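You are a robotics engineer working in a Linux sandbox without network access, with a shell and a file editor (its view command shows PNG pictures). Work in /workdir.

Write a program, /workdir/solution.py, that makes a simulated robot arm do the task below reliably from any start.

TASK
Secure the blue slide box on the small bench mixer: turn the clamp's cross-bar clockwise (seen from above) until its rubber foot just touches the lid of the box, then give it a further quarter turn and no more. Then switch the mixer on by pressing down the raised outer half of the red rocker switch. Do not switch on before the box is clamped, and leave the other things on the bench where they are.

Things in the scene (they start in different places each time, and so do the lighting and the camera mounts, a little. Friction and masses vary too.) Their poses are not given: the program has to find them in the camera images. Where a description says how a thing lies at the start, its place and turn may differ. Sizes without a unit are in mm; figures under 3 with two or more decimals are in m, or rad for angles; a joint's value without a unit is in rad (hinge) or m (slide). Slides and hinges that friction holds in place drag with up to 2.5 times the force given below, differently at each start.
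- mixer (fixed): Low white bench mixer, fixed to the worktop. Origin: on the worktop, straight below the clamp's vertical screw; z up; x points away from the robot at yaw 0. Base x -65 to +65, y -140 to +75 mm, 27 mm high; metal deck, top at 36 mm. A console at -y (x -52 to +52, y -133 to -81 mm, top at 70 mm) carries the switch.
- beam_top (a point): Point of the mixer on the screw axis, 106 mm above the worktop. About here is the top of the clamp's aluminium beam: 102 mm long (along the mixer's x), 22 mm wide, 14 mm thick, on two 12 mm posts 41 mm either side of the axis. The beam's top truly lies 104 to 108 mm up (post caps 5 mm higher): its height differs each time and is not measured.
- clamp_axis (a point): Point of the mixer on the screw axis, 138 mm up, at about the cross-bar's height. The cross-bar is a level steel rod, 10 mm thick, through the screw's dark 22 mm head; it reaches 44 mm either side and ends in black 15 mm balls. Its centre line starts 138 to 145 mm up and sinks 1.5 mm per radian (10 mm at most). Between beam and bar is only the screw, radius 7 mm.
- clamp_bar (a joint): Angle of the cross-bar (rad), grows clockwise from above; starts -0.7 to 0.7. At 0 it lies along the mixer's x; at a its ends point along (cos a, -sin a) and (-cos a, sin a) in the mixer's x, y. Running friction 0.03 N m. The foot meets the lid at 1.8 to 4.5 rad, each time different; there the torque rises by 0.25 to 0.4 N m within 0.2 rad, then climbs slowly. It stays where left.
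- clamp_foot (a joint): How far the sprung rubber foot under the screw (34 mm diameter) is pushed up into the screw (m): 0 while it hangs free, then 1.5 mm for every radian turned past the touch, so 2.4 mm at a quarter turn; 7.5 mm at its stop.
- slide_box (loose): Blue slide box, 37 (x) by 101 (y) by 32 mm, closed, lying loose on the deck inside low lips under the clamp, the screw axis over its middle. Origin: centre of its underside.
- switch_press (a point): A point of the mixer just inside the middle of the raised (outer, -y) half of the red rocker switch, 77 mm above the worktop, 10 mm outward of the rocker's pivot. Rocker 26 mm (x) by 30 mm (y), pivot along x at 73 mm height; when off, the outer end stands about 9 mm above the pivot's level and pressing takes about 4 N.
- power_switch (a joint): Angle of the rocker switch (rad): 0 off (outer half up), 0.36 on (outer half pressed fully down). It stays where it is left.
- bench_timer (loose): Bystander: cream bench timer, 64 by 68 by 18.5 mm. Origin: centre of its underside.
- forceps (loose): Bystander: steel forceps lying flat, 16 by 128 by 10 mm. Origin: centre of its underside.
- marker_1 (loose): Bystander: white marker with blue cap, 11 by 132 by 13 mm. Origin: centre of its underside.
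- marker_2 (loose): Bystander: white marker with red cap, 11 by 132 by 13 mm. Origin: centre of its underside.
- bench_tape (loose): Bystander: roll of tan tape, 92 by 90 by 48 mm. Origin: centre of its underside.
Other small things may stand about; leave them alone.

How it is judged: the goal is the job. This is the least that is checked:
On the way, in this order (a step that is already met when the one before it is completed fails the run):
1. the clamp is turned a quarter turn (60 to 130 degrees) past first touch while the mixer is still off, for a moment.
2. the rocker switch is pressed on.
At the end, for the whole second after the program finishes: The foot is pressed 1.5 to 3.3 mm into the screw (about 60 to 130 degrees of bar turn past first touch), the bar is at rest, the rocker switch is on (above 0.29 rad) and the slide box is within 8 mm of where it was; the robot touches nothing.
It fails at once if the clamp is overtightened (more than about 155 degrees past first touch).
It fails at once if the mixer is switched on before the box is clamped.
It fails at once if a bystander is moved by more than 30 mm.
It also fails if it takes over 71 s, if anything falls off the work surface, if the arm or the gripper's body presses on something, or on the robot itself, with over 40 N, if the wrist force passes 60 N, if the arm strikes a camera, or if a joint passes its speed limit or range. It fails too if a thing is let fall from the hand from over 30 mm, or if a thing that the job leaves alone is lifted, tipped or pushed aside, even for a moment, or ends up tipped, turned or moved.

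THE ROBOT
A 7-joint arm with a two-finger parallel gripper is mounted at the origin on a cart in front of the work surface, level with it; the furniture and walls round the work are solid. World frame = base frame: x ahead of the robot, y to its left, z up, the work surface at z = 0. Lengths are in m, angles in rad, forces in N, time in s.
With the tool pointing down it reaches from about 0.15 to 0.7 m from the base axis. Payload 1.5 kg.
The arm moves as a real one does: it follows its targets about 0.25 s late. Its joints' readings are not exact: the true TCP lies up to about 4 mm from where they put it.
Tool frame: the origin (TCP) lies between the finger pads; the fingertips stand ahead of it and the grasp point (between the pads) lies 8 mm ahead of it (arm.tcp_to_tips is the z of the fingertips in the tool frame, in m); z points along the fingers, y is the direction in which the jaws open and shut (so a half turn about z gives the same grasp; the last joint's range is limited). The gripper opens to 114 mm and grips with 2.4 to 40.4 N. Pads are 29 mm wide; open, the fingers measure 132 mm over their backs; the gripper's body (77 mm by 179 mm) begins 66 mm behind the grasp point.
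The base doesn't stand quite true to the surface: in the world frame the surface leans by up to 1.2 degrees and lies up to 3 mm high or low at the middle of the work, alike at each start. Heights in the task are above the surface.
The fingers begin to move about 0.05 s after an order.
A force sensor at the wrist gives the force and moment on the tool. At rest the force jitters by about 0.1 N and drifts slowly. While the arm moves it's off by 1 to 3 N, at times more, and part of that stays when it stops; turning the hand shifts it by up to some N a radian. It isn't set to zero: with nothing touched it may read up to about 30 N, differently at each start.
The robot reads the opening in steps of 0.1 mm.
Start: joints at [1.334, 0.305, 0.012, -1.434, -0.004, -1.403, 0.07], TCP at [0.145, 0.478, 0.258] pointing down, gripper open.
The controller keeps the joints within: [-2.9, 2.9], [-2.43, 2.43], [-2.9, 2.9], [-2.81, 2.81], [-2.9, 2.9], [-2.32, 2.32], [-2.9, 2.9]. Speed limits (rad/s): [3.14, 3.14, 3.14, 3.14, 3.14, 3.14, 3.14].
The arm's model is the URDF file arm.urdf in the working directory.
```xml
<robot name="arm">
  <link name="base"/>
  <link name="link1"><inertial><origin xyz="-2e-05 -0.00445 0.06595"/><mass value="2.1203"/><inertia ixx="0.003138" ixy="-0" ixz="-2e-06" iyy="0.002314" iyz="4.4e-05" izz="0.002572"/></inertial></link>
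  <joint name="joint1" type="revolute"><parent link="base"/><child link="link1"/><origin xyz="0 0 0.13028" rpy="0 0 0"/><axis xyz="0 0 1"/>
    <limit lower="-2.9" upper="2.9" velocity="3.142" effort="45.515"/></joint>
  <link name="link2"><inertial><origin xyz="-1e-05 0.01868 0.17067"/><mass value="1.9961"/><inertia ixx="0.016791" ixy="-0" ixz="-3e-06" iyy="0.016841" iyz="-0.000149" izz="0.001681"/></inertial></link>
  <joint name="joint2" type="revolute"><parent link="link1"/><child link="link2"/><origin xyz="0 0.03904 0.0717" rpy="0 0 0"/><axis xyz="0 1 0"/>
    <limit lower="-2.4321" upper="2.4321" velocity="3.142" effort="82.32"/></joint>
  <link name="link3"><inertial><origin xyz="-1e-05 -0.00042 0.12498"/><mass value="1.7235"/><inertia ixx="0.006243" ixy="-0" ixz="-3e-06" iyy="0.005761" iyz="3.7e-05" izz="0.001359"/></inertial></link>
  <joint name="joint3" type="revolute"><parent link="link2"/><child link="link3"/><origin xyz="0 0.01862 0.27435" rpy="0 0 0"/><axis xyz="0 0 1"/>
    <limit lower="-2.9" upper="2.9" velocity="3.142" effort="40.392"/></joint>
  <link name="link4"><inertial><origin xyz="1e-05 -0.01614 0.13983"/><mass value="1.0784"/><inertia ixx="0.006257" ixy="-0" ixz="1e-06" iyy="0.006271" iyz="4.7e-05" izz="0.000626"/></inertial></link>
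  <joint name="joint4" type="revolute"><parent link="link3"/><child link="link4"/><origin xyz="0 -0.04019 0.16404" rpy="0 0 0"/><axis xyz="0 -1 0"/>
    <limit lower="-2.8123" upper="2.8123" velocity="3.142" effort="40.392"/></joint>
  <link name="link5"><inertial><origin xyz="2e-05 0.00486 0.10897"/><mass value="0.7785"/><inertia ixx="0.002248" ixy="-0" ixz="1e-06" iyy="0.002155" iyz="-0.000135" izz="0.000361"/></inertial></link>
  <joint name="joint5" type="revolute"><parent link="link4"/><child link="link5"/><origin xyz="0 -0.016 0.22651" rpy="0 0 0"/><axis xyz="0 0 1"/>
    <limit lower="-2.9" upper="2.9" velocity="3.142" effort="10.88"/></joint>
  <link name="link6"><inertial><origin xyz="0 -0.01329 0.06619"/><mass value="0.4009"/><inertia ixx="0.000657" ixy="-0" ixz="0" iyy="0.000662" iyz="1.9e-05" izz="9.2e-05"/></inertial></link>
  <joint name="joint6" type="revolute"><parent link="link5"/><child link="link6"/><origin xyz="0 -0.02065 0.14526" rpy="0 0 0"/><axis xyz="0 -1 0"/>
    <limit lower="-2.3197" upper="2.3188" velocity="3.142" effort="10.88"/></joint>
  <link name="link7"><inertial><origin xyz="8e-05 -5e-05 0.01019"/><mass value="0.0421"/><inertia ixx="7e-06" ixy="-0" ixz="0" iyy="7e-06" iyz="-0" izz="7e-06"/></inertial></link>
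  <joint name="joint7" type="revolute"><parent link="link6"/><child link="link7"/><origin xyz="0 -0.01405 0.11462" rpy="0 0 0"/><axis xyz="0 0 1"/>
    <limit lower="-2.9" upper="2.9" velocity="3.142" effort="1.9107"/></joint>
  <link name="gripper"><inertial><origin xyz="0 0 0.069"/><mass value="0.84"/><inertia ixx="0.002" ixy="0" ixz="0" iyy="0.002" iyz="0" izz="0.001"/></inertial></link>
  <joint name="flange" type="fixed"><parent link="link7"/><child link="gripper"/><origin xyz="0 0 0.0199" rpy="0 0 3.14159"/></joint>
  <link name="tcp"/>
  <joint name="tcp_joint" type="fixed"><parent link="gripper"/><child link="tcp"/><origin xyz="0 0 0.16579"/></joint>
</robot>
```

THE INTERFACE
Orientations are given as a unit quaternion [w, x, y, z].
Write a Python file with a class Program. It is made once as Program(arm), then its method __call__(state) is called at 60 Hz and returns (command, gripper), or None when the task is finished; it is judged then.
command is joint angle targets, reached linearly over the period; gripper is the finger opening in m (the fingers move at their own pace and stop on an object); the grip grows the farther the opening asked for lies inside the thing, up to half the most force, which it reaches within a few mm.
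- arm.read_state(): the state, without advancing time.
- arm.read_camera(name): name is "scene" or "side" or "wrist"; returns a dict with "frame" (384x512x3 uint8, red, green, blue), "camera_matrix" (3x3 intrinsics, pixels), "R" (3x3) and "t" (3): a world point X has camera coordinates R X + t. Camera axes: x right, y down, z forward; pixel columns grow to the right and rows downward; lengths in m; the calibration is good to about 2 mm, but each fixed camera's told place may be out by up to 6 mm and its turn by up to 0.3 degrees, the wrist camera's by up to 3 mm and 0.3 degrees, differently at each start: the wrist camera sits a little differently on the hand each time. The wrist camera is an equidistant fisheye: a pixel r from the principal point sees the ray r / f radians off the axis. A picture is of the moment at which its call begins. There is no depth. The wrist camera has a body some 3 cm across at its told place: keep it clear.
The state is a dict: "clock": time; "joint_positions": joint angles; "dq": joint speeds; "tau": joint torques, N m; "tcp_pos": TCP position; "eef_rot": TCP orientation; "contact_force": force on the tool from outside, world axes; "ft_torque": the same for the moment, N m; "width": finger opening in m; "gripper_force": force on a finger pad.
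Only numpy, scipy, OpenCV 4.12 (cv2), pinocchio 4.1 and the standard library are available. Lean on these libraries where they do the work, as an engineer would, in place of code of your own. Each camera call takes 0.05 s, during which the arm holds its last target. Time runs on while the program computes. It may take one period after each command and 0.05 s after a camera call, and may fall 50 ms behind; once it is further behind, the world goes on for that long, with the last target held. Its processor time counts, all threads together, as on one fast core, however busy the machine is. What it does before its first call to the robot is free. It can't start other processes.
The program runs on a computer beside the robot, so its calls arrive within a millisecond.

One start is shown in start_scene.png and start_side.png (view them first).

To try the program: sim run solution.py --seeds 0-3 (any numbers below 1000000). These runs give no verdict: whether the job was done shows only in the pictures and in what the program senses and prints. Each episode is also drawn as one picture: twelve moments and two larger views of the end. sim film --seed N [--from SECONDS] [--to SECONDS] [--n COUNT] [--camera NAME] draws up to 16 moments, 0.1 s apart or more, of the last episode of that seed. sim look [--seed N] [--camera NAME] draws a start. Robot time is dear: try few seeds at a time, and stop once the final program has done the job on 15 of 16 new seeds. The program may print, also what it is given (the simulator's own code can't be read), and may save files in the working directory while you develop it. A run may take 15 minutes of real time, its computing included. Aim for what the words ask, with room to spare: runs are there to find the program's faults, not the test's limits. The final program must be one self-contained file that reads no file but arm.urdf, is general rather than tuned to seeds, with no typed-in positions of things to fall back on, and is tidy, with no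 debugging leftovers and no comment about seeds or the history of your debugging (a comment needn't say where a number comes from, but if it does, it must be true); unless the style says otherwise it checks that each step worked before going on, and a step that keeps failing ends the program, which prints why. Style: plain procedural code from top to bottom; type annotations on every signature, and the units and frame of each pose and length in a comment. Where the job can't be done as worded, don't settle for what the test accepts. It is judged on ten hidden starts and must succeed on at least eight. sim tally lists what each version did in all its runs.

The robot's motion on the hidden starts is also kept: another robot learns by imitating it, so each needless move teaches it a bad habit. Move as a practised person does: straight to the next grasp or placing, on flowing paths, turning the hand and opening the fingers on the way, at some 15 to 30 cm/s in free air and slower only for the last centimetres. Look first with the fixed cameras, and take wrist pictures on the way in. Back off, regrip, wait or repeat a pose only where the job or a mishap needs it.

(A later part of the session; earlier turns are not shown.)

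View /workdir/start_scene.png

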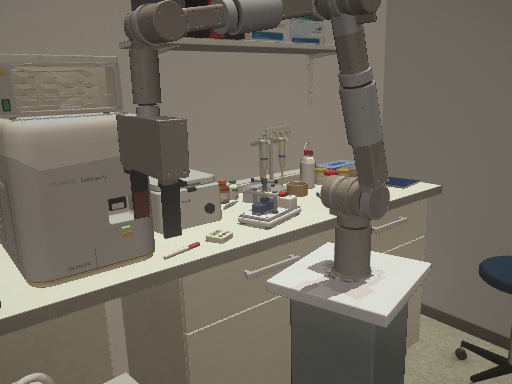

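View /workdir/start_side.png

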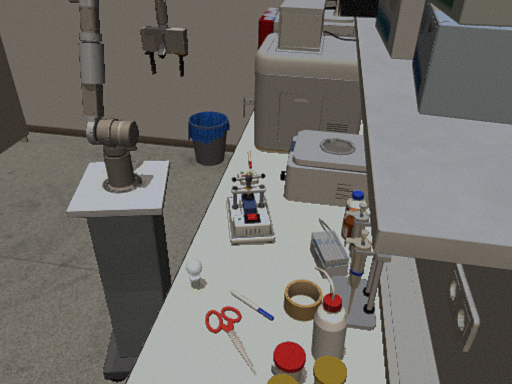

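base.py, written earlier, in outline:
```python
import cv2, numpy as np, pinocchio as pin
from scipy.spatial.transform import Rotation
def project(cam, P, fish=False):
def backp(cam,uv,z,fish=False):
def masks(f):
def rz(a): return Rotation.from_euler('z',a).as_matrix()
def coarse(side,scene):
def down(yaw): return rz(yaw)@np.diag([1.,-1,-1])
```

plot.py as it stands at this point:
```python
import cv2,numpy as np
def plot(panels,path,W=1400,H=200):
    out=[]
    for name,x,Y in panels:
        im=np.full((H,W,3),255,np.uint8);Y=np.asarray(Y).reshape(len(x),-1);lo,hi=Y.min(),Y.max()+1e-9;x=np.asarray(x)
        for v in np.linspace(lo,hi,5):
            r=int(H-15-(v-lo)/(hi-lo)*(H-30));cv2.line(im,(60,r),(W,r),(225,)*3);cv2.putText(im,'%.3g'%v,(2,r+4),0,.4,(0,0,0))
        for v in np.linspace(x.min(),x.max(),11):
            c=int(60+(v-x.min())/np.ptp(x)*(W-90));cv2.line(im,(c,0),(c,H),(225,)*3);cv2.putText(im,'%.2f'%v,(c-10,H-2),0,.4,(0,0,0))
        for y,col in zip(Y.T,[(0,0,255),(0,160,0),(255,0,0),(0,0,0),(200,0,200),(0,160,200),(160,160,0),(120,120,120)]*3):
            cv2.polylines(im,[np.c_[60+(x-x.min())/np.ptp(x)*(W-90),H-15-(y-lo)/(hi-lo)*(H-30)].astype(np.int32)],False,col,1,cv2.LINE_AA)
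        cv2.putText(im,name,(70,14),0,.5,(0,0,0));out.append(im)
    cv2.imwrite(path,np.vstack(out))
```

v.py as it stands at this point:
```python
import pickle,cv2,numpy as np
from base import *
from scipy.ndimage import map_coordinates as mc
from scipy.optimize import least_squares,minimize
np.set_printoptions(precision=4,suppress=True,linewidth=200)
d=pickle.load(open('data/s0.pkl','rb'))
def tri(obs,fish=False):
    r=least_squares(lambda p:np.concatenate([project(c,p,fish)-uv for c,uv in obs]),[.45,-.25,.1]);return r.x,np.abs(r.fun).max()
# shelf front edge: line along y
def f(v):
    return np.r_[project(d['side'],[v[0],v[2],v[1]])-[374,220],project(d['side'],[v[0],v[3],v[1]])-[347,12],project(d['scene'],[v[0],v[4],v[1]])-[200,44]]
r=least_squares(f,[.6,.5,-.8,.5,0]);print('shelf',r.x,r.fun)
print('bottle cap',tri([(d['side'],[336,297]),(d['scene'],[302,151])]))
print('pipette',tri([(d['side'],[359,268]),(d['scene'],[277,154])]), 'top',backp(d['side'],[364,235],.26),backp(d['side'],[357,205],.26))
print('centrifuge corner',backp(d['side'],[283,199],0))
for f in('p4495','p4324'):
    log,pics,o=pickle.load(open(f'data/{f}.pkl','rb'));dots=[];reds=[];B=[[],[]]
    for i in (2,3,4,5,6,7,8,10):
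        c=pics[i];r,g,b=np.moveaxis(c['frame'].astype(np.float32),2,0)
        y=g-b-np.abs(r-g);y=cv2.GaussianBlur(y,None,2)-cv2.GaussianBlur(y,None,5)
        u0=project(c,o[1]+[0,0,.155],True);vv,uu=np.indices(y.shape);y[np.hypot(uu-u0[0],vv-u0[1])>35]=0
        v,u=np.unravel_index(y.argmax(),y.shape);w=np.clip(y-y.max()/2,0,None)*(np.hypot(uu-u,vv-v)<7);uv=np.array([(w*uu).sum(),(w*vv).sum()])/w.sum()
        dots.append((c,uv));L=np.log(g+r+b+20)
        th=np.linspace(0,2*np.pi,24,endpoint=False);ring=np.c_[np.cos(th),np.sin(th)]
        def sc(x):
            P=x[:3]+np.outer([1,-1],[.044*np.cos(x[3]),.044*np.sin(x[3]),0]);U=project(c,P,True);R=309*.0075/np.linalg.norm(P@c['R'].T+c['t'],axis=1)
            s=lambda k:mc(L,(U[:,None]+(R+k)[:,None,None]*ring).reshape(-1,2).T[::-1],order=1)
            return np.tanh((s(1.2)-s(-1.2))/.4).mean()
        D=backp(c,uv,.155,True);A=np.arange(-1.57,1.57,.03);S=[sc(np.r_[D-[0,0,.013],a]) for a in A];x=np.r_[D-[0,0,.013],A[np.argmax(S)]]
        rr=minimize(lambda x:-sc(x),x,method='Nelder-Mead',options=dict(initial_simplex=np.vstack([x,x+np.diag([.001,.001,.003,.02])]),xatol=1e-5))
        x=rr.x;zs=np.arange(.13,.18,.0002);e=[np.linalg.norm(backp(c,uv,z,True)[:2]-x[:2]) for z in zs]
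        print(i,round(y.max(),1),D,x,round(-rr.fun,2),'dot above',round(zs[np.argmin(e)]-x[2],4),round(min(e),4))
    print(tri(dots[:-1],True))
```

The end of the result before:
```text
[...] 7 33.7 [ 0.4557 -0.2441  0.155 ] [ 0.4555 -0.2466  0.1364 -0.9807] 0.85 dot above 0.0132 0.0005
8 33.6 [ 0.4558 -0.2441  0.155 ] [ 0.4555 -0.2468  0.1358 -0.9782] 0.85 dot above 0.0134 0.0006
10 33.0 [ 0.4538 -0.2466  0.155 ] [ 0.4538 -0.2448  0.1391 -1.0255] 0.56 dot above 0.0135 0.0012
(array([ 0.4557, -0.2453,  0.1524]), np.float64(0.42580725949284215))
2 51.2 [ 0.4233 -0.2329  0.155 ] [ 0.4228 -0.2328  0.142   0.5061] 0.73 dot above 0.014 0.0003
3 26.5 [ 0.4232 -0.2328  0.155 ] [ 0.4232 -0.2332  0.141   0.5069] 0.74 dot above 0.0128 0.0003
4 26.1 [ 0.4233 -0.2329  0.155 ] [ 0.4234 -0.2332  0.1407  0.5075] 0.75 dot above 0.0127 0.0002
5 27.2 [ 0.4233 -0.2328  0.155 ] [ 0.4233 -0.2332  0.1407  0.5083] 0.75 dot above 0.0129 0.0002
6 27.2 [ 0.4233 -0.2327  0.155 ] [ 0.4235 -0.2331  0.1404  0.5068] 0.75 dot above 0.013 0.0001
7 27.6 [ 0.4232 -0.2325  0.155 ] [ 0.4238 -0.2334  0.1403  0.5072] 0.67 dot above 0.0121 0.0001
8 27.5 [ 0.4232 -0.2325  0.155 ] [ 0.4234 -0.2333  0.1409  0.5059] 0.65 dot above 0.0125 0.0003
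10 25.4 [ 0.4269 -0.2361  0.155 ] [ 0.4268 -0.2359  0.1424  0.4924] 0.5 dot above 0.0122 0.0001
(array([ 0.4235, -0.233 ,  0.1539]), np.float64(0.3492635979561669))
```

```bash
cd /workdir; cat > v.py <<'E'
import pickle,cv2,numpy as np
from base import *
from scipy.optimize import least_squares
np.set_printoptions(precision=4,suppress=True,linewidth=200)
d=pickle.load(open('data/s0.pkl','rb'))
a,b=backp(d['side'],[141,380],0),backp(d['side'],[232,140],0);print(a,b);u=(b-a)/np.linalg.norm(b-a);n=np.array([u[1],-u[0],0]);print(n,n@a)
P=lambda v,k:n*v[0]+[0,0,v[1]]+u*v[k]
def f(v):
    return np.r_[project(d['side'],P(v,2))-[374,220],project(d['side'],P(v,3))-[347,12],project(d['scene'],P(v,4))-[200,44]]
r=least_squares(f,[.6,.5,-.8,.5,0]);print('shelf',r.x,r.fun)
for i in range(12):
    d=pickle.load(open(f'data/s{i}.pkl','rb'));o=[o for o in coarse(d['side'],d['scene']) if 300<o[3]<750][0];print(n@o[1],u@o[1])
print('pipette',n@[.6367,-.586,0],u@[.6367,-.586,0])
E
python v.py
```

```text
[ 0.1396 -0.7608  0.    ] [0.4289 0.365  0.    ]
[ 0.9685 -0.2489  0.    ] 0.32457099152852287
shelf [ 0.7092  0.585  -0.923  -0.0015 -0.0739] [  3.8032  -0.7969 -12.0835   2.532    0.      -0.    ]
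0.5004320883858049 -0.13049677788238773
0.4771739488260689 -0.1321083435342933
0.5448736135497358 -0.20170080527034853
0.5254193357817895 -0.1082229924087499
0.5551002583525706 -0.17259588196355183
0.5306578097426835 -0.05769022542806726
0.45605690900469303 -0.07189646301249113
0.5101251951846149 -0.05029473223981548
0.45978326103723544 -0.07386428322658294
0.4925631205292675 -0.17563781005494888
0.4635027092730236 -0.21353107901881502
0.45658209922102116 -0.057012315399016286
pipette 0.7625192187787931 -0.40908108119659947
```

```bash
cd /workdir; cat > solution.py <<'E'
"""Clamp the slide box on the bench mixer, then switch the mixer on.

The shut fingertips crank one ball of the cross-bar round the screw. That takes
the bar all the way in one stroke, which the last joint's range would not always
allow with the bar gripped. The wrist sensor tells where the foot meets the lid.

Units are m, rad, s and N. Frames:
  world  the robot's base: x ahead, y left, z up.
  mixer  on the worktop below the screw: z up, the switch at -y.
  tool   at the TCP: z along the fingers, y the way the jaws open.
A "pose" is [x, y, z, yaw] of the hand pointing down: the middle of the fingertips'
ends (m, world) and the heading of the tool's x axis (rad, about world z).
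"""
from collections.abc import Generator
from typing import Any

import cv2
import numpy as np
import pinocchio as pin
from scipy import ndimage
from scipy.interpolate import BSpline
from scipy.spatial.transform import Rotation

Array = np.ndarray
Camera = dict[str, Any]  # as read from the arm, and "fisheye"
Robot = dict[str, Any]  # "arm", "model", "data", latest "state", commanded "joints" and "pose"
Command = tuple[Array, float]  # joint targets (rad), finger opening (m)
Moves = Generator[Command, None, Any]

# The robot.
PERIOD = 1 / 60  # s
ARM_LAG = 0.25  # s
OPEN, SHUT = 0.114, 0.0  # m, finger opening
TIP_HALF = np.array([0.0145, 0.008])  # m, tool x and y: half size of the shut fingertips
PAD_THICKNESS = 0.003  # m, tool y
WRIST_LIMIT = 2.8  # rad, as much of the last joint's range as is used
UP = np.array([0.0, 0.0, 1.0, 0.0])  # pose offset of 1 m along world z

# The mixer.
BOX_LOW = np.array([-0.017, -0.048, 0.040])  # m, mixer: two opposite corners just
BOX_HIGH = np.array([0.017, 0.048, 0.066])  # inside the slide box
ROCKER = np.array([0.0, -0.107, 0.079])  # m, mixer: middle of the rocker's top
ROCKER_AREA = 0.026 * 0.030  # m^2
BAR_HEIGHT = 0.1415  # m, mixer z: middle of the range in which the bar starts
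DOT_ABOVE_BAR = 0.013  # m, mixer z: the yellow dot on the screw's head
BAR_REACH = 0.044  # m, from the screw axis to a ball's centre
BALL_RADIUS = 0.0075  # m
SCREW_PITCH = 0.0015  # m/rad
BAR_START = 0.7  # rad, clockwise from mixer x: the bar starts within this, either way
TOUCH_FIRST, TOUCH_LAST = 1.8, 4.5  # rad, bar angles between which the foot meets the lid
QUARTER_TURN = np.pi / 2  # rad

# The motion.
FAST, LOOK_SPEED = 0.28, 0.12  # m/s
ACCELERATION = 0.6  # m/s^2, along a path and in its bends
LOOK_FROM = np.array([-0.030, 0.015, 0.225])  # m, mixer: fingertips at the wrist picture
CRANK_RADIUS = 0.048  # m, from the screw axis to the middle of the fingertips
CRANK_DEPTH = 0.008  # m, world z: fingertips below the bar's centre line
CRANK_TRAIL = 0.35  # rad about the screw by which the fingertips trail the ball they push
CRANK_ENTRY = 0.70  # rad about the screw by which they trail it when they come down
CRANK_ALIGN = 1.1  # rad, bar angle from which the hand turns with the bar
CRANK_RATE, CRANK_BRAKE = 1.3, 4.0  # rad/s, rad/s^2
HOP = 0.030  # m, world z: rise that clears the screw's head


class Failure(Exception):
    """A step did not work; the text says why."""


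# ------------------------------------------------------------------ geometry

def about_z(angle: float | Array) -> Array:
    """Rotation matrix, or matrices, about z (rad)."""
    return Rotation.from_rotvec(np.multiply.outer(angle, [0.0, 0.0, 1.0])).as_matrix()


def heading(angle: float | Array) -> Array:
    """Level unit vector, or vectors, at an angle (rad) from x."""
    return about_z(angle)[..., 0]


def wrap(angle: float) -> float:
    """The same angle within -pi to pi (rad)."""
    return (angle + np.pi) % (2 * np.pi) - np.pi


def tool_axes(state: dict[str, Any]) -> Array:
    """Rotation from tool to world."""
    return Rotation.from_quat(np.roll(state["eef_rot"], -1)).as_matrix()


def measured_pose(robot: Robot) -> Array:
    """Where the hand is (pose, world), its yaw within half a turn of the commanded one."""
    axes, yaw = tool_axes(robot["state"]), robot["pose"][3]
    tips = robot["state"]["tcp_pos"] + axes[:, 2] * robot["arm"].tcp_to_tips
    return np.r_[tips, yaw + wrap(np.arctan2(axes[1, 0], axes[0, 0]) - yaw)]


# -------------------------------------------------------------------- vision

def take_picture(robot: Robot, name: str, shift: float | Array = 0.0) -> Camera:
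    """Read a camera; shift (m, camera axes) corrects its told place."""
    camera = robot["arm"].read_camera(name)
    return dict(camera, t=camera["t"] + shift, fisheye=name == "wrist")


def project(camera: Camera, points: Array) -> Array:
    """Pixels (column, row) of points (m, world)."""
    local = points @ camera["R"].T + camera["t"]
    if camera["fisheye"]:
        off_axis = np.hypot(local[..., :1], local[..., 1:2]) + 1e-12
        plane = local[..., :2] * np.arctan2(off_axis, local[..., 2:]) / off_axis
    else:
        plane = local[..., :2] / local[..., 2:]
    return plane * camera["camera_matrix"][0, 0] + camera["camera_matrix"][:2, 2]


def back_project(camera: Camera, pixel: Array, height: float | Array) -> Array:
    """Point, or points, (m, world) on a pixel's ray at a height (m, world z)."""
    plane = (pixel - camera["camera_matrix"][:2, 2]) / camera["camera_matrix"][0, 0]
    angle = np.linalg.norm(plane)
    ray = np.r_[plane * np.sinc(angle / np.pi), np.cos(angle)] if camera["fisheye"] else np.r_[plane, 1.0]
    ray, eye = ray @ camera["R"], -camera["t"] @ camera["R"]
    return eye + np.multiply.outer((height - eye[2]) / ray[2], ray)


def pixel_size(camera: Camera, points: Array) -> Array:
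    """Length (m) that a pixel spans at points (m, world)."""
    return np.linalg.norm(points @ camera["R"].T + camera["t"], axis=-1) / camera["camera_matrix"][0, 0]


def sample(image: Array, pixels: Array) -> Array:
    """Interpolated values of a one-channel image at pixels (column, row)."""
    return ndimage.map_coordinates(image, [pixels[..., 1], pixels[..., 0]], order=1, mode="nearest")


def colours(camera: Camera) -> Array:
    """Red, green and blue planes, with the tint of the light taken out."""
    frame = camera["frame"].astype(np.float32) + 5.0
    tint = np.median((frame / frame[..., 1:2])[::8, ::8], axis=(0, 1))
    return np.moveaxis(frame / tint, 2, 0)


def outline_score(camera: Camera, inside: Array, outside: Array) -> Array:
    """How well (-1 to 1) each row of pixel pairs straddles the edge of a dark thing."""
    light = np.log(cv2.cvtColor(camera["frame"], cv2.COLOR_RGB2GRAY) + np.float32(7.0))
    return np.tanh((sample(light, outside) - sample(light, inside)) / 0.5).mean(axis=-1)


def red_patches(camera: Camera) -> list[tuple[Array, float]]:
    """Each red patch as if it were the rocker: centre (m, world), share of the rocker's area."""
    red, green, blue = colours(camera)
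    mask = (red > 1.5 * np.maximum(green, blue)).astype(np.uint8)
    _, _, stats, pixels = cv2.connectedComponentsWithStats(mask)
    patches = []
    for count, pixel in zip(stats[1:, cv2.CC_STAT_AREA], pixels[1:]):
        if count >= 15:
            centre = back_project(camera, pixel, ROCKER[2])
            patches.append((centre, count * pixel_size(camera, centre) ** 2 / ROCKER_AREA))
    return patches


def find_mixer(side: Camera, scene: Camera) -> tuple[Array, float] | None:
    """Rough origin (m, world) and yaw (rad, world): a red rocker with the blue box beside it."""
    box = np.stack(np.meshgrid(*np.linspace(BOX_LOW, BOX_HIGH, 5).T), axis=-1).reshape(-1, 3)  # m, mixer
    yaws = np.arange(-np.pi, np.pi, 0.03)
    views = []
    for camera in (side, scene):
        red, green, blue = colours(camera)
        views.append((camera, np.clip((blue / np.maximum(red, green) - 1.1) / 0.2, 0.0, 1.0)))
    best_score, best = 0.35, None
    for rocker, share in red_patches(side):
        if 0.3 < share < 1.2:
            points = rocker + (box - ROCKER) @ about_z(-yaws)  # m, world: the box at each yaw
            scores = np.mean([sample(image, project(camera, points)) for camera, image in views], axis=(0, 2))
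            if scores.max() > best_score:
                best_score, yaw = scores.max(), yaws[scores.argmax()]
                best = rocker - about_z(yaw) @ ROCKER, yaw
    return best


def find_camera_shift(robot: Robot, wrist: Camera) -> Array | None:
    """Correction (m, camera axes) that puts the open fingertips where the wrist camera sees them."""
    state = robot["state"]
    gap, ahead = state["width"] / 2, robot["arm"].tcp_to_tips  # m, tool y and z
    edge, outward = [], []  # m, tool: points of the fingertips' outline and steps across it
    for side in (-1, 1):
        for share in np.linspace(0.2, 0.8, 4):
            edge += [[TIP_HALF[0] * (2 * share - 1), side * gap, ahead],
                     [TIP_HALF[0], side * (gap + np.interp(share, [0, 1], [PAD_THICKNESS, TIP_HALF[1]])), ahead]]
            outward += [[0.0, -side * 0.0005, 0.0], [0.0005, 0.0, 0.0]]
    steps = np.linspace(-0.0042, 0.0042, 15)  # m, camera axes
    shifts = np.stack(np.meshgrid(steps, steps, steps), axis=-1).reshape(-1, 1, 3)
    points = state["tcp_pos"] + edge @ tool_axes(state).T + shifts @ wrist["R"]  # m, world
    across = outward @ tool_axes(state).T  # m, world
    scores = outline_score(wrist, project(wrist, points - across), project(wrist, points + across))
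    return shifts[scores.argmax(), 0] if scores.max() > 0.3 else None


def find_dot(wrist: Camera, origin: Array) -> Array | None:
    """Pixel of the yellow dot on the screw, given the mixer's rough origin (m, world)."""
    red, green, blue = colours(wrist)
    yellow = green - blue - np.abs(red - green)
    spot = cv2.GaussianBlur(yellow, None, 2) - cv2.GaussianBlur(yellow, None, 5)
    column, row = project(wrist, origin + [0.0, 0.0, BAR_HEIGHT + DOT_ABOVE_BAR])
    spot *= cv2.circle(np.zeros_like(spot), (round(column), round(row)), 45, 1.0, -1)
    if spot.max() < 8.0:
        return None
    labels, _ = ndimage.label(spot > spot.max() / 2)
    return np.array(ndimage.center_of_mass(spot, labels, labels.flat[spot.argmax()]))[::-1]


def find_clamp(wrist: Camera, origin: Array, rough_yaw: float) -> tuple[Array, float, float] | None:
    """The bar's centre (m, world), the mixer's yaw (rad, world) and the bar's angle (rad,
    clockwise from mixer x), given the mixer's rough origin (m, world) and yaw (rad, world)."""
    dot = find_dot(wrist, origin)
    expected = origin + about_z(rough_yaw) @ ROCKER  # m, world
    rockers = [centre for centre, share in red_patches(wrist)
               if 0.5 < share < 1.4 and np.linalg.norm(centre - expected) < 0.035]
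    if dot is None or len(rockers) != 1:
        return None

    # The bar lies under the dot: try each height and angle for two dark, round balls.
    heights = BAR_HEIGHT + np.linspace(-0.010, 0.010, 21)  # m, world z
    centres = back_project(wrist, dot, heights + DOT_ABOVE_BAR) - [0.0, 0.0, DOT_ABOVE_BAR]  # m, world
    bearings = rough_yaw + np.arange(-BAR_START - 0.3, BAR_START + 0.3, 0.02)  # rad, world
    arms = BAR_REACH * heading(bearings)  # m, world
    balls = centres[:, None, None] + np.stack([arms, -arms], axis=1)  # m, world
    pixels = project(wrist, balls)[..., None, :]
    radii = (BALL_RADIUS / pixel_size(wrist, balls))[..., None, None]  # pixels
    ring = heading(np.linspace(0.0, 2 * np.pi, 16, endpoint=False))[:, :2]
    scores = outline_score(wrist, pixels + (radii - 1.2) * ring, pixels + (radii + 1.2) * ring).mean(axis=-1)
    if scores.max() < 0.35:
        return None
    level, turn = np.unravel_index(scores.argmax(), scores.shape)
    along = centres[level] - rockers[0]  # m, world: the mixer's y direction
    yaw = np.arctan2(-along[0], along[1])
    return centres[level], yaw, wrap(yaw - bearings[turn])


# -------------------------------------------------------------------- motion

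def command(robot: Robot, pose: Array, opening: float = SHUT) -> Command:
    """Joint targets for a pose (world) near the last one, and a finger opening (m).
    Joint 3 is left as it is, which keeps the elbow up."""
    model, data, joints = robot["model"], robot["data"], robot["joints"].copy()
    frame, free = model.getFrameId("tcp"), [0, 1, 3, 4, 5, 6]
    tcp = pose[:3] + [0.0, 0.0, robot["arm"].tcp_to_tips]  # m, world
    axes = about_z(pose[3]) @ np.diag([1.0, -1.0, -1.0])
    for _ in range(3):
        jacobian = pin.computeFrameJacobian(model, data, joints, frame, pin.LOCAL_WORLD_ALIGNED)
        place = pin.updateFramePlacement(model, data, frame)
        error = np.r_[tcp - place.translation, pin.log3(axes @ place.rotation.T)]
        joints[free] += np.linalg.solve(jacobian[:, free], error)
    if (np.any(np.abs(joints) > model.upperPositionLimit)
            or np.any(np.abs(joints - robot["joints"]) > model.velocityLimit * PERIOD)):
        raise Failure("the path is beyond the joints' range or speed")
    robot["joints"], robot["pose"] = joints, pose
    return joints, opening


def hold(robot: Robot, duration: float, opening: float = SHUT) -> Moves:
    """Keep the last target for a time (s), with a finger opening (m)."""
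    for _ in range(round(duration / PERIOD)):
        yield robot["joints"], opening


def plan_path(corners: list[Array], first_speed: float, last_speed: float) -> Array:
    """A pose (world) for each period along a curve that rounds off the corners (poses, world),
    entered and left at the given speeds (m/s)."""
    degree = min(2, len(corners) - 1)
    knots = np.pad(np.linspace(0.0, 1.0, len(corners) - degree + 1), degree, mode="edge")
    curve, shares = BSpline(knots, np.array(corners), degree), np.linspace(0.0, 1.0, 1000)
    poses, tangent, bend = curve(shares), curve(shares, 1)[:, :3], curve(shares, 2)[:, :3]
    steps = np.linalg.norm(np.diff(poses[:, :3], axis=0), axis=1)  # m
    gain = 2 * ACCELERATION * np.r_[0.0, np.cumsum(steps)]  # squared speed to be had from the start on
    radius = np.linalg.norm(tangent, axis=1) ** 3 / (np.linalg.norm(np.cross(tangent, bend), axis=1) + 1e-12)  # m
    squared = np.minimum(FAST ** 2, ACCELERATION * radius)
    squared[[0, -1]] = first_speed ** 2, last_speed ** 2
    squared = np.minimum.accumulate(squared - gain) + gain
    squared = np.minimum.accumulate((squared + gain)[::-1])[::-1] - gain
    speed = np.sqrt(np.maximum(squared, 1e-8))
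    times = np.r_[0.0, np.cumsum(2 * steps / (speed[1:] + speed[:-1]))]
    ticks = np.linspace(0.0, times[-1], round(times[-1] / PERIOD) + 1)[1:]
    return curve(np.interp(ticks, times, shares))


def follow(robot: Robot, path: Array, opening: float = SHUT) -> Moves:
    """Move through free air along poses (world) with a finger opening (m); stop at a knock."""
    tare = robot["state"]["contact_force"]
    for pose in path:
        if np.linalg.norm(robot["state"]["contact_force"] - tare) > 15.0:
            raise Failure("the hand met something on its way")
        yield command(robot, pose, opening)


# ------------------------------------------------------------------- the job

def survey(robot: Robot) -> tuple[Array, float, Array]:
    """The mixer's rough origin (m, world) and yaw (rad, world), and the wrist camera's
    correction (m, camera axes)."""
    for _ in range(3):
        mixer = find_mixer(take_picture(robot, "side"), take_picture(robot, "scene"))
        shift = find_camera_shift(robot, take_picture(robot, "wrist"))
        if mixer is not None and shift is not None:
            return *mixer, shift
    raise Failure("the fixed cameras do not show the mixer" if mixer is None
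                  else "the wrist camera does not show the fingertips")


def fly_in(robot: Robot, origin: Array, rough_yaw: float, shift: Array) -> Moves:
    """Fly over the mixer (origin in m, yaw in rad, world) and find the clamp in passing, with
    the wrist camera corrected by shift (m, camera axes). Returns what find_clamp does and the
    hand's velocity (pose per s, world)."""
    start = robot["pose"]
    look = np.r_[origin + about_z(rough_yaw) @ LOOK_FROM, crank_yaw(origin, rough_yaw, 0.0)]  # pose, world
    velocity = LOOK_SPEED * np.r_[(look - start)[:3], 0.0] / np.linalg.norm((look - start)[:3])
    yield from follow(robot, plan_path([start, look + velocity * ARM_LAG], 0.0, LOOK_SPEED), OPEN)
    for _ in range(3):
        clamp = find_clamp(take_picture(robot, "wrist", shift), origin, rough_yaw)
        if clamp is not None:
            return *clamp, velocity
        velocity = np.zeros(4)
        look = look + np.r_[about_z(rough_yaw) @ [0.010, -0.025, 0.0], 0.0]  # the step: m, mixer
        yield from follow(robot, plan_path([robot["pose"], look], 0.0, 0.0), OPEN)
        yield from hold(robot, ARM_LAG, OPEN)
    raise Failure("the wrist camera does not show the cross-bar and the switch")


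def crank_yaw(axis: Array, yaw: float, angle: float) -> float:
    """The hand's yaw (rad, world) at a bar angle (rad), for a mixer with its screw at axis
    (m, world) and the given yaw (rad, world).

    The hand keeps its heading until a finger's flat back faces the ball, then turns with the
    bar, skewed if the last joint would otherwise run out before the longest possible turn ends."""
    least = np.arctan2(axis[1], axis[0]) - WRIST_LIMIT
    square = max(yaw + np.pi, least + TOUCH_LAST + QUARTER_TURN)
    return square - np.logaddexp(angle / 0.12, CRANK_ALIGN / 0.12) * 0.12


def crank_pose(centre: Array, yaw: float, start: float, angle: float) -> Array:
    """The pose (world) that has pushed the bar to an angle (rad), for a bar found at centre
    (m, world) and angle start (rad) on a mixer with the given yaw (rad, world)."""
    tips = centre - CRANK_RADIUS * heading(yaw - angle + CRANK_TRAIL)  # m, world
    tips[2] -= CRANK_DEPTH + SCREW_PITCH * (angle - start)
    return np.r_[tips, crank_yaw(centre, yaw, angle)]


def find_touch(angles: Array, torques: Array) -> float | None:
    """The bar angle (rad) at which the torque (N m) stepped up, if it did a short way back.

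    A step is fitted together with a straight line, which takes up the sensor's drift."""
    recent = angles > angles[-1] - 1.2
    angles, torques = angles[recent], torques[recent]
    onsets = angles[-1] - np.arange(0.2, 0.8, 0.02)
    steps = np.clip((angles[:, None] - onsets) / 0.2, 0.0, 1.0)
    line, _ = np.linalg.qr(np.vander(angles, 2))
    steps -= line @ (line.T @ steps)
    overlap, size = torques @ steps, np.linalg.norm(steps, axis=0) + 1e-9
    best = np.argmax(overlap / size)
    if overlap[best] / size[best] ** 2 > 0.15 and angles[-1] - onsets[best] > 0.55:
        return onsets[best]
    return None


def tighten(robot: Robot, centre: Array, yaw: float, start: float, velocity: Array) -> Moves:
    """Come down behind a ball and crank it to a quarter turn past the touch. The arguments are
    those of crank_pose and the hand's velocity (pose per s, world). Returns the bar's angle (rad)."""
    target = start + CRANK_TRAIL - CRANK_ENTRY
    entry, behind = (crank_pose(centre, yaw, start, angle) for angle in (target, target - 0.12))  # poses, world
    corners = [robot["pose"], robot["pose"] + 0.1 * velocity - 0.001 * UP, behind + 0.045 * UP, behind, entry]
    yield from follow(robot, plan_path(corners, np.linalg.norm(velocity), CRANK_RATE * CRANK_RADIUS))

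    tare = robot["state"]["contact_force"]
    angles, torques, touch = [], [], None
    goal = TOUCH_LAST + QUARTER_TURN - 0.3
    while target < goal:
        target += PERIOD * min(CRANK_RATE, np.sqrt(2 * CRANK_BRAKE * (goal - target)))
        yield command(robot, crank_pose(centre, yaw, start, target))
        lever = measured_pose(robot)[:3] - centre  # m, world
        force = robot["state"]["contact_force"] - tare
        if np.linalg.norm(force) > 40.0:
            raise Failure("the cross-bar jams")
        angles.append(target + wrap(yaw + CRANK_TRAIL - np.arctan2(-lever[1], -lever[0]) - target))
        torques.append(np.cross(lever, force)[2])
        if touch is None and angles[-1] > TOUCH_FIRST + 0.3:
            touch = find_touch(np.array(angles), np.array(torques))
            if touch is not None:
                goal = touch + QUARTER_TURN
    if touch is None:
        raise Failure("the foot was never felt to meet the lid")
    print("touch", touch)
    yield from hold(robot, 0.2)
    return target


def switch_on(robot: Robot, centre: Array, yaw: float, start: float, angle: float) -> Moves:
    here = robot["pose"]
    back = crank_pose(centre, yaw, start, angle - 0.12)
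    back[3] = here[3]
    turn = here[3] - yaw
    reach = TIP_HALF @ np.abs([np.sin(turn), np.cos(turn)])
    above = np.r_[np.r_[centre[:2], 0.0] + about_z(yaw) @ (ROCKER + [0.0, -0.009 - reach, 0.012]), here[3]]
    over = above.copy()
    over[2] = here[2] + HOP
    for pose in plan_path([here, back, back + HOP * UP, back + HOP * UP + 0.15 * (over - back - HOP * UP), over, above], 0.0, 0.02):
        yield command(robot, pose)
    yield from hold(robot, 0.3)
    tare = robot["state"]["contact_force"]
    while robot["state"]["contact_force"][2] - tare[2] < 16 and robot["pose"][2] > 0.06:
        yield command(robot, robot["pose"] - 0.006 * PERIOD * UP)
    for pose in plan_path([robot["pose"], robot["pose"] + 0.05 * UP], 0, 0):
        yield command(robot, pose)
    yield from hold(robot, 0.3)
    take_picture(robot, "wrist")
    take_picture(robot, "side")


def do_job(robot: Robot) -> Moves:
    """The whole job, one command per period."""
    robot["joints"] = np.array(robot["state"]["joint_positions"])
    robot["pose"] = measured_pose(robot)
    try:
        origin, rough_yaw, shift = survey(robot)
        centre, yaw, start, velocity = yield from fly_in(robot, origin, rough_yaw, shift)
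        angle = yield from tighten(robot, centre, yaw, start, velocity)
        yield from switch_on(robot, centre, yaw, start, angle)
    except Failure as failure:
        print(f"Stopped: {failure}.")


class Program:
    """Hands out the job's commands at the controller's rate."""

    def __init__(self, arm: Any) -> None:
        model = pin.buildModelFromUrdf("arm.urdf")
        self.robot: Robot = {"arm": arm, "model": model, "data": model.createData(), "pose": np.zeros(4)}
        self.job = do_job(self.robot)

    def __call__(self, state: dict[str, Any]) -> Command | None:
        self.robot["state"] = state
        return next(self.job, None)
E
sed -i 's/^CRANK_ALIGN = 1.1/CRANK_ALIGN = 1.4/' solution.py
cat > off.py <<'E'
import pickle,time,numpy as np,solution as S
np.set_printoptions(precision=4,suppress=True,linewidth=200)
class A: tcp_to_tips=.019
os_=S.outline_score;last=[0]
def o(*a):
    r=os_(*a);last[0]=(r if r.ndim==1 else r.mean(-1)).max();return r
S.outline_score=o
src=open('solution.py').read();i=src.index('def find_mixer');exec(src[i:src.index('def find_camera_shift')].replace("            if scores.max()","            print('%.2f/%.2f'%(scores.max(),share),end=' ')\n            if scores.max()"),S.__dict__)
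sh=[]
for i in range(12):
    d=pickle.load(open(f'data/s{i}.pkl','rb'));t=time.time()
    m=S.find_mixer(dict(d['side'],fisheye=False),dict(d['scene'],fisheye=False));t1=time.time()
    s=S.find_camera_shift({'state':d['state'],'arm':A},dict(d['wrist'],fisheye=True));sh.append(s)
    print('|',i,m[0],round(m[1],2),s*1e3,round(last[0],2),round(t1-t,3),round(time.time()-t1,3))
for k,f in enumerate(('p4495','p4324')):
    log,pics,o=pickle.load(open(f'data/{f}.pkl','rb'))
    for i in (1,2,3,4,8,10):
        c=dict(pics[i],fisheye=True,t=pics[i]['t']+sh[k]);t=time.time();r=S.find_clamp(c,o[1],o[2]);print(i,r,round(last[0],2),round(time.time()-t,3),S.back_project(c,S.find_dot(c,o[1]),.153))
E
python off.py
```

```text
0.05/1.13 0.70/0.76 | 0 [ 0.4515 -0.254  -0.    ] -0.47 [ 0.6  0.6 -1.2] 0.88 0.02 0.01
0.05/0.91 0.26/0.40 0.74/0.79 0.04/1.10 | 1 [ 0.4294 -0.2489 -0.    ] 0.25 [-2.4  0.  -1.2] 0.78 0.018 0.009
0.03/0.89 0.17/0.34 0.03/1.01 0.66/0.75 | 2 [ 0.4766 -0.3341  0.    ] -0.68 [0.6 1.2 0.6] 0.82 0.018 0.009
0.03/0.86 0.76/0.75 | 3 [ 0.4847 -0.2386 -0.    ] 0.31 [ 0.  -1.2 -2.4] 0.89 0.016 0.01
0.20/0.43 0.08/0.36 0.60/0.69 | 4 [ 0.4945 -0.307  -0.    ] -0.23 [ 0.  -2.4  1.2] 0.8 0.016 0.009
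0.01/1.09 0.65/0.77 0.03/1.05 | 5 [ 0.493  -0.1904 -0.    ] -0.14 [ 0.6 -3.6 -0.6] 0.86 0.018 0.01
0.03/1.02 0.72/0.80 0.22/0.30 | 6 [ 0.4228 -0.1874 -0.    ] -0.11 [ 0.6  0.  -2.4] 0.86 0.016 0.009
0.54/0.66 | 7 [ 0.4782 -0.1766 -0.    ] -0.17 [-0.6 -0.6 -1.2] 0.91 0.013 0.01
0.52/0.59 0.10/0.32 | 8 [ 0.4173 -0.1882 -0.    ] 0.1 [-1.2  0.  -1.8] 0.9 0.014 0.01
0.67/0.59 | 9 [ 0.4332 -0.2943 -0.    ] 0.16 [ 1.2 -1.2 -1.8] 0.76 0.011 0.01
0.46/0.44 | 10 [ 0.3979 -0.3226 -0.    ] -0.11 [-1.8  0.   1.2] 0.86 0.013 0.01
0.64/0.60 | 11 [ 0.4249 -0.169  -0.    ] -0.32 [1.2 1.2 1.2] 0.84 0.013 0.01
1 None 0.21 0.022 [ 0.4185 -0.2763  0.153 ]
2 (array([ 0.4552, -0.2457,  0.1355]), np.float64(-0.5194644176863327), np.float64(0.4621282359034775)) 0.82 0.017 [ 0.4548 -0.2438  0.153 ]
3 (array([ 0.4556, -0.2456,  0.1355]), np.float64(-0.5158233795208097), np.float64(0.4657692740690007)) 0.77 0.016 [ 0.4553 -0.2443  0.153 ]
4 (array([ 0.4555, -0.2453,  0.1355]), np.float64(-0.5126347439170098), np.float64(0.4689579096728007)) 0.77 0.016 [ 0.4553 -0.2441  0.153 ]
8 None 0.77 0.01 [ 0.4555 -0.2439  0.153 ]
10 (array([ 0.4552, -0.2455,  0.1365]), np.float64(-0.5011766132261757), np.float64(0.5204160403636346)) 0.53 0.016 [ 0.454 -0.247  0.153]
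1 (array([ 0.4248, -0.2318,  0.1425]), np.float64(0.24986094091996752), np.float64(-0.26854640549021846)) 0.52 0.016 [ 0.4255 -0.2333  0.153 ]
2 (array([ 0.4261, -0.234 ,  0.1385]), np.float64(0.24901991359660783), np.float64(-0.24938743281357834)) 0.66 0.013 [ 0.4258 -0.2335  0.153 ]
3 (array([ 0.4261, -0.2336,  0.1385]), np.float64(0.24964016795419824), np.float64(-0.24876717845598773)) 0.67 0.013 [ 0.4259 -0.2334  0.153 ]
4 (array([ 0.4261, -0.2337,  0.1385]), np.float64(0.2502684006778942), np.float64(-0.248138945732292)) 0.67 0.014 [ 0.4258 -0.2335  0.153 ]
8 (array([ 0.4259, -0.2333,  0.1395]), np.float64(0.27251062979721374), np.float64(-0.22589671661297217)) 0.58 0.014 [ 0.4258 -0.2331  0.153 ]
10 (array([ 0.4252, -0.2336,  0.1395]), np.float64(0.2551590411356712), np.float64(-0.2432483052745149)) 0.41 0.014 [ 0.4252 -0.2339  0.153 ]
```

```bash
cd /workdir; sed -i 's/red > 1.5 \* np/red > 1.35 * np/' solution.py; python off.py | head -12
cat > wrap.txt <<'E'

import pickle as _pk, hashlib as _h
_P=Program; _tp=take_picture; _L={'pics':[],'log':[],'ret':[]}
def take_picture(robot,name,shift=0.0):
    c=_tp(robot,name,shift);_L['pics'].append(dict(c,name=name,st=robot['state']));return c
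def _w(n):
    f=globals()[n]
    def g(*a):
        r=f(*a)
        if n=='find_touch':
            if r is None: return r
            _L['ret'].append(('at',a[0][-1]))
        _L['ret'].append((n,r));return r
    globals()[n]=g
for _n in ('find_mixer','find_camera_shift','find_clamp','find_touch'): _w(_n)
class Program(_P):
    def __call__(s,st):
        c=_P.__call__(s,st)
        g=s.job;tag=[]
        while g is not None and c is not None: tag.append(g.__name__);g=g.gi_yieldfrom
        _L['log'].append(dict(st,tag='/'.join(tag[1:]),cmd=s.robot['pose'].copy()))
        if c is None:
            n=_h.md5(_L['pics'][0]['t'].tobytes()).hexdigest()[:6];_pk.dump(_L,open(f'data/r_{n}.pkl','wb'))
            np.set_printoptions(precision=4,suppress=True,linewidth=200);print('LOG',n,*[np.hstack([x for x in (r if isinstance(r,tuple) else [r])]) for k,r in _L['ret']])
        return c
E
cat > go.sh <<'E'
cat solution.py wrap.txt > dev.py; sim run dev.py --seeds $1 > out.txt; cat out.txt
awk '/^seed [0-9]+:/{s=$2;sub(":","",s)} /LOG/{system("mv data/r_"$2".pkl data/run"s".pkl")}' out.txt
E
cat > an.py <<'E'
import pickle,sys,numpy as np,solution as S
from plot import plot
P=[]
for s in sys.argv[1:]:
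    L=pickle.load(open(f'data/run{s}.pkl','rb'));r=dict(L['ret']);c,yaw,a0=r['find_clamp']
    log=[l for l in L['log'] if l['tag'] in('tighten','tighten/hold')];g=lambda k:np.array([l[k] for l in log])
    lv=g('tcp_pos')-c;a=np.unwrap(yaw+S.CRANK_TRAIL-np.arctan2(-lv[:,1],-lv[:,0]));F=g('contact_force');F-=F[0];M=g('ft_torque');M-=M[0]
    u=lv*[1,1,0];u/=np.linalg.norm(u,axis=1)[:,None]
    P+=[(f'{s} Ft Fr Fz touch {r.get("find_touch")}',a,np.c_[np.cross(u,F)[:,2],(u*F).sum(1),F[:,2]]),('Mt Mr Mz',a,np.c_[np.cross(u,M)[:,2],(u*M).sum(1),M[:,2]])]
    log=[l for l in L['log'] if l['tag'].startswith(('switch','press','withdraw'))]
    if log:
        t=g('clock');P+=[('F',t,g('contact_force')-g('contact_force')[-1]),('z',t,np.minimum(95,1e3*np.c_[g('cmd')[:,2],g('tcp_pos')[:,2]-.019]))]
plot(P,'pics/a.png')
E
sh go.sh 0-1; python an.py 0 1
```

View /workdir/pics/a.png

```text
0.00/0.52 0.70/0.81 | 0 [ 0.4515 -0.2544 -0.    ] -0.47 [ 0.6  0.6 -1.2] 0.88 0.019 0.011
0.26/0.43 0.74/0.80 | 1 [ 0.4292 -0.2491 -0.    ] 0.25 [-2.4  0.  -1.2] 0.78 0.015 0.01
0.17/0.38 0.03/1.15 0.67/0.78 | 2 [ 0.4772 -0.334  -0.    ] -0.68 [0.6 1.2 0.6] 0.82 0.017 0.01
0.03/1.04 0.76/0.76 | 3 [ 0.4818 -0.2393 -0.    ] 0.34 [ 0.  -1.2 -2.4] 0.89 0.016 0.011
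0.00/0.72 0.21/0.47 0.08/0.70 0.60/0.70 | 4 [ 0.4944 -0.3068 -0.    ] -0.23 [ 0.  -2.4  1.2] 0.8 0.021 0.01
0.65/0.79 0.03/1.14 | 5 [ 0.4931 -0.1901 -0.    ] -0.14 [ 0.6 -3.6 -0.6] 0.86 0.015 0.01
0.72/0.83 0.22/0.35 | 6 [ 0.4229 -0.187  -0.    ] -0.11 [ 0.6  0.  -2.4] 0.86 0.014 0.01
0.02/1.11 0.54/0.68 0.06/0.70 | 7 [ 0.4778 -0.1772 -0.    ] -0.17 [-0.6 -0.6 -1.2] 0.91 0.018 0.01
0.53/0.64 0.10/0.35 0.04/0.48 | 8 [ 0.4179 -0.1881 -0.    ] 0.1 [-1.2  0.  -1.8] 0.9 0.017 0.01
0.04/0.48 0.67/0.68 | 9 [ 0.4332 -0.2936 -0.    ] 0.16 [ 1.2 -1.2 -1.8] 0.76 0.016 0.01
0.04/0.85 0.47/0.56 | 10 [ 0.3989 -0.3237 -0.    ] -0.11 [-1.8  0.   1.2] 0.86 0.015 0.01
0.00/0.88 0.64/0.63 0.08/0.41 | 11 [ 0.425  -0.1693 -0.    ] -0.32 [1.2 1.2 1.2] 0.84 0.019 0.01
seed 0: ran (10.03 s)
  peaks (forces smoothed over 0.04 s; joint_speed as a share of its limit): {'wrist_N': 6.77, 'joint_speed': 0.49}
  printed:
    Stopped: the foot was never felt to meet the lid.
    LOG 0b3a0d [ 0.4515 -0.2546 -0.     -0.4716] [ 0.0006  0.0006 -0.0012] [ 0.4555 -0.2468  0.1335 -0.5317  0.4398]
seed 1: ran (10.42 s)
  peaks (forces smoothed over 0.04 s; joint_speed as a share of its limit): {'wrist_N': 7.04, 'joint_speed': 0.42}
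  printed:
    Stopped: the foot was never felt to meet the lid.
    LOG e1deab [ 0.4325 -0.2482 -0.      0.2184] [-0.0024  0.     -0.0012] [ 0.4259 -0.2335  0.1395  0.2412 -0.2572]
seed 0 drawn, picture: /workdir/pics/film_16_0.png
seed 1 drawn, picture: /workdir/pics/film_16_1.png
2 run
```

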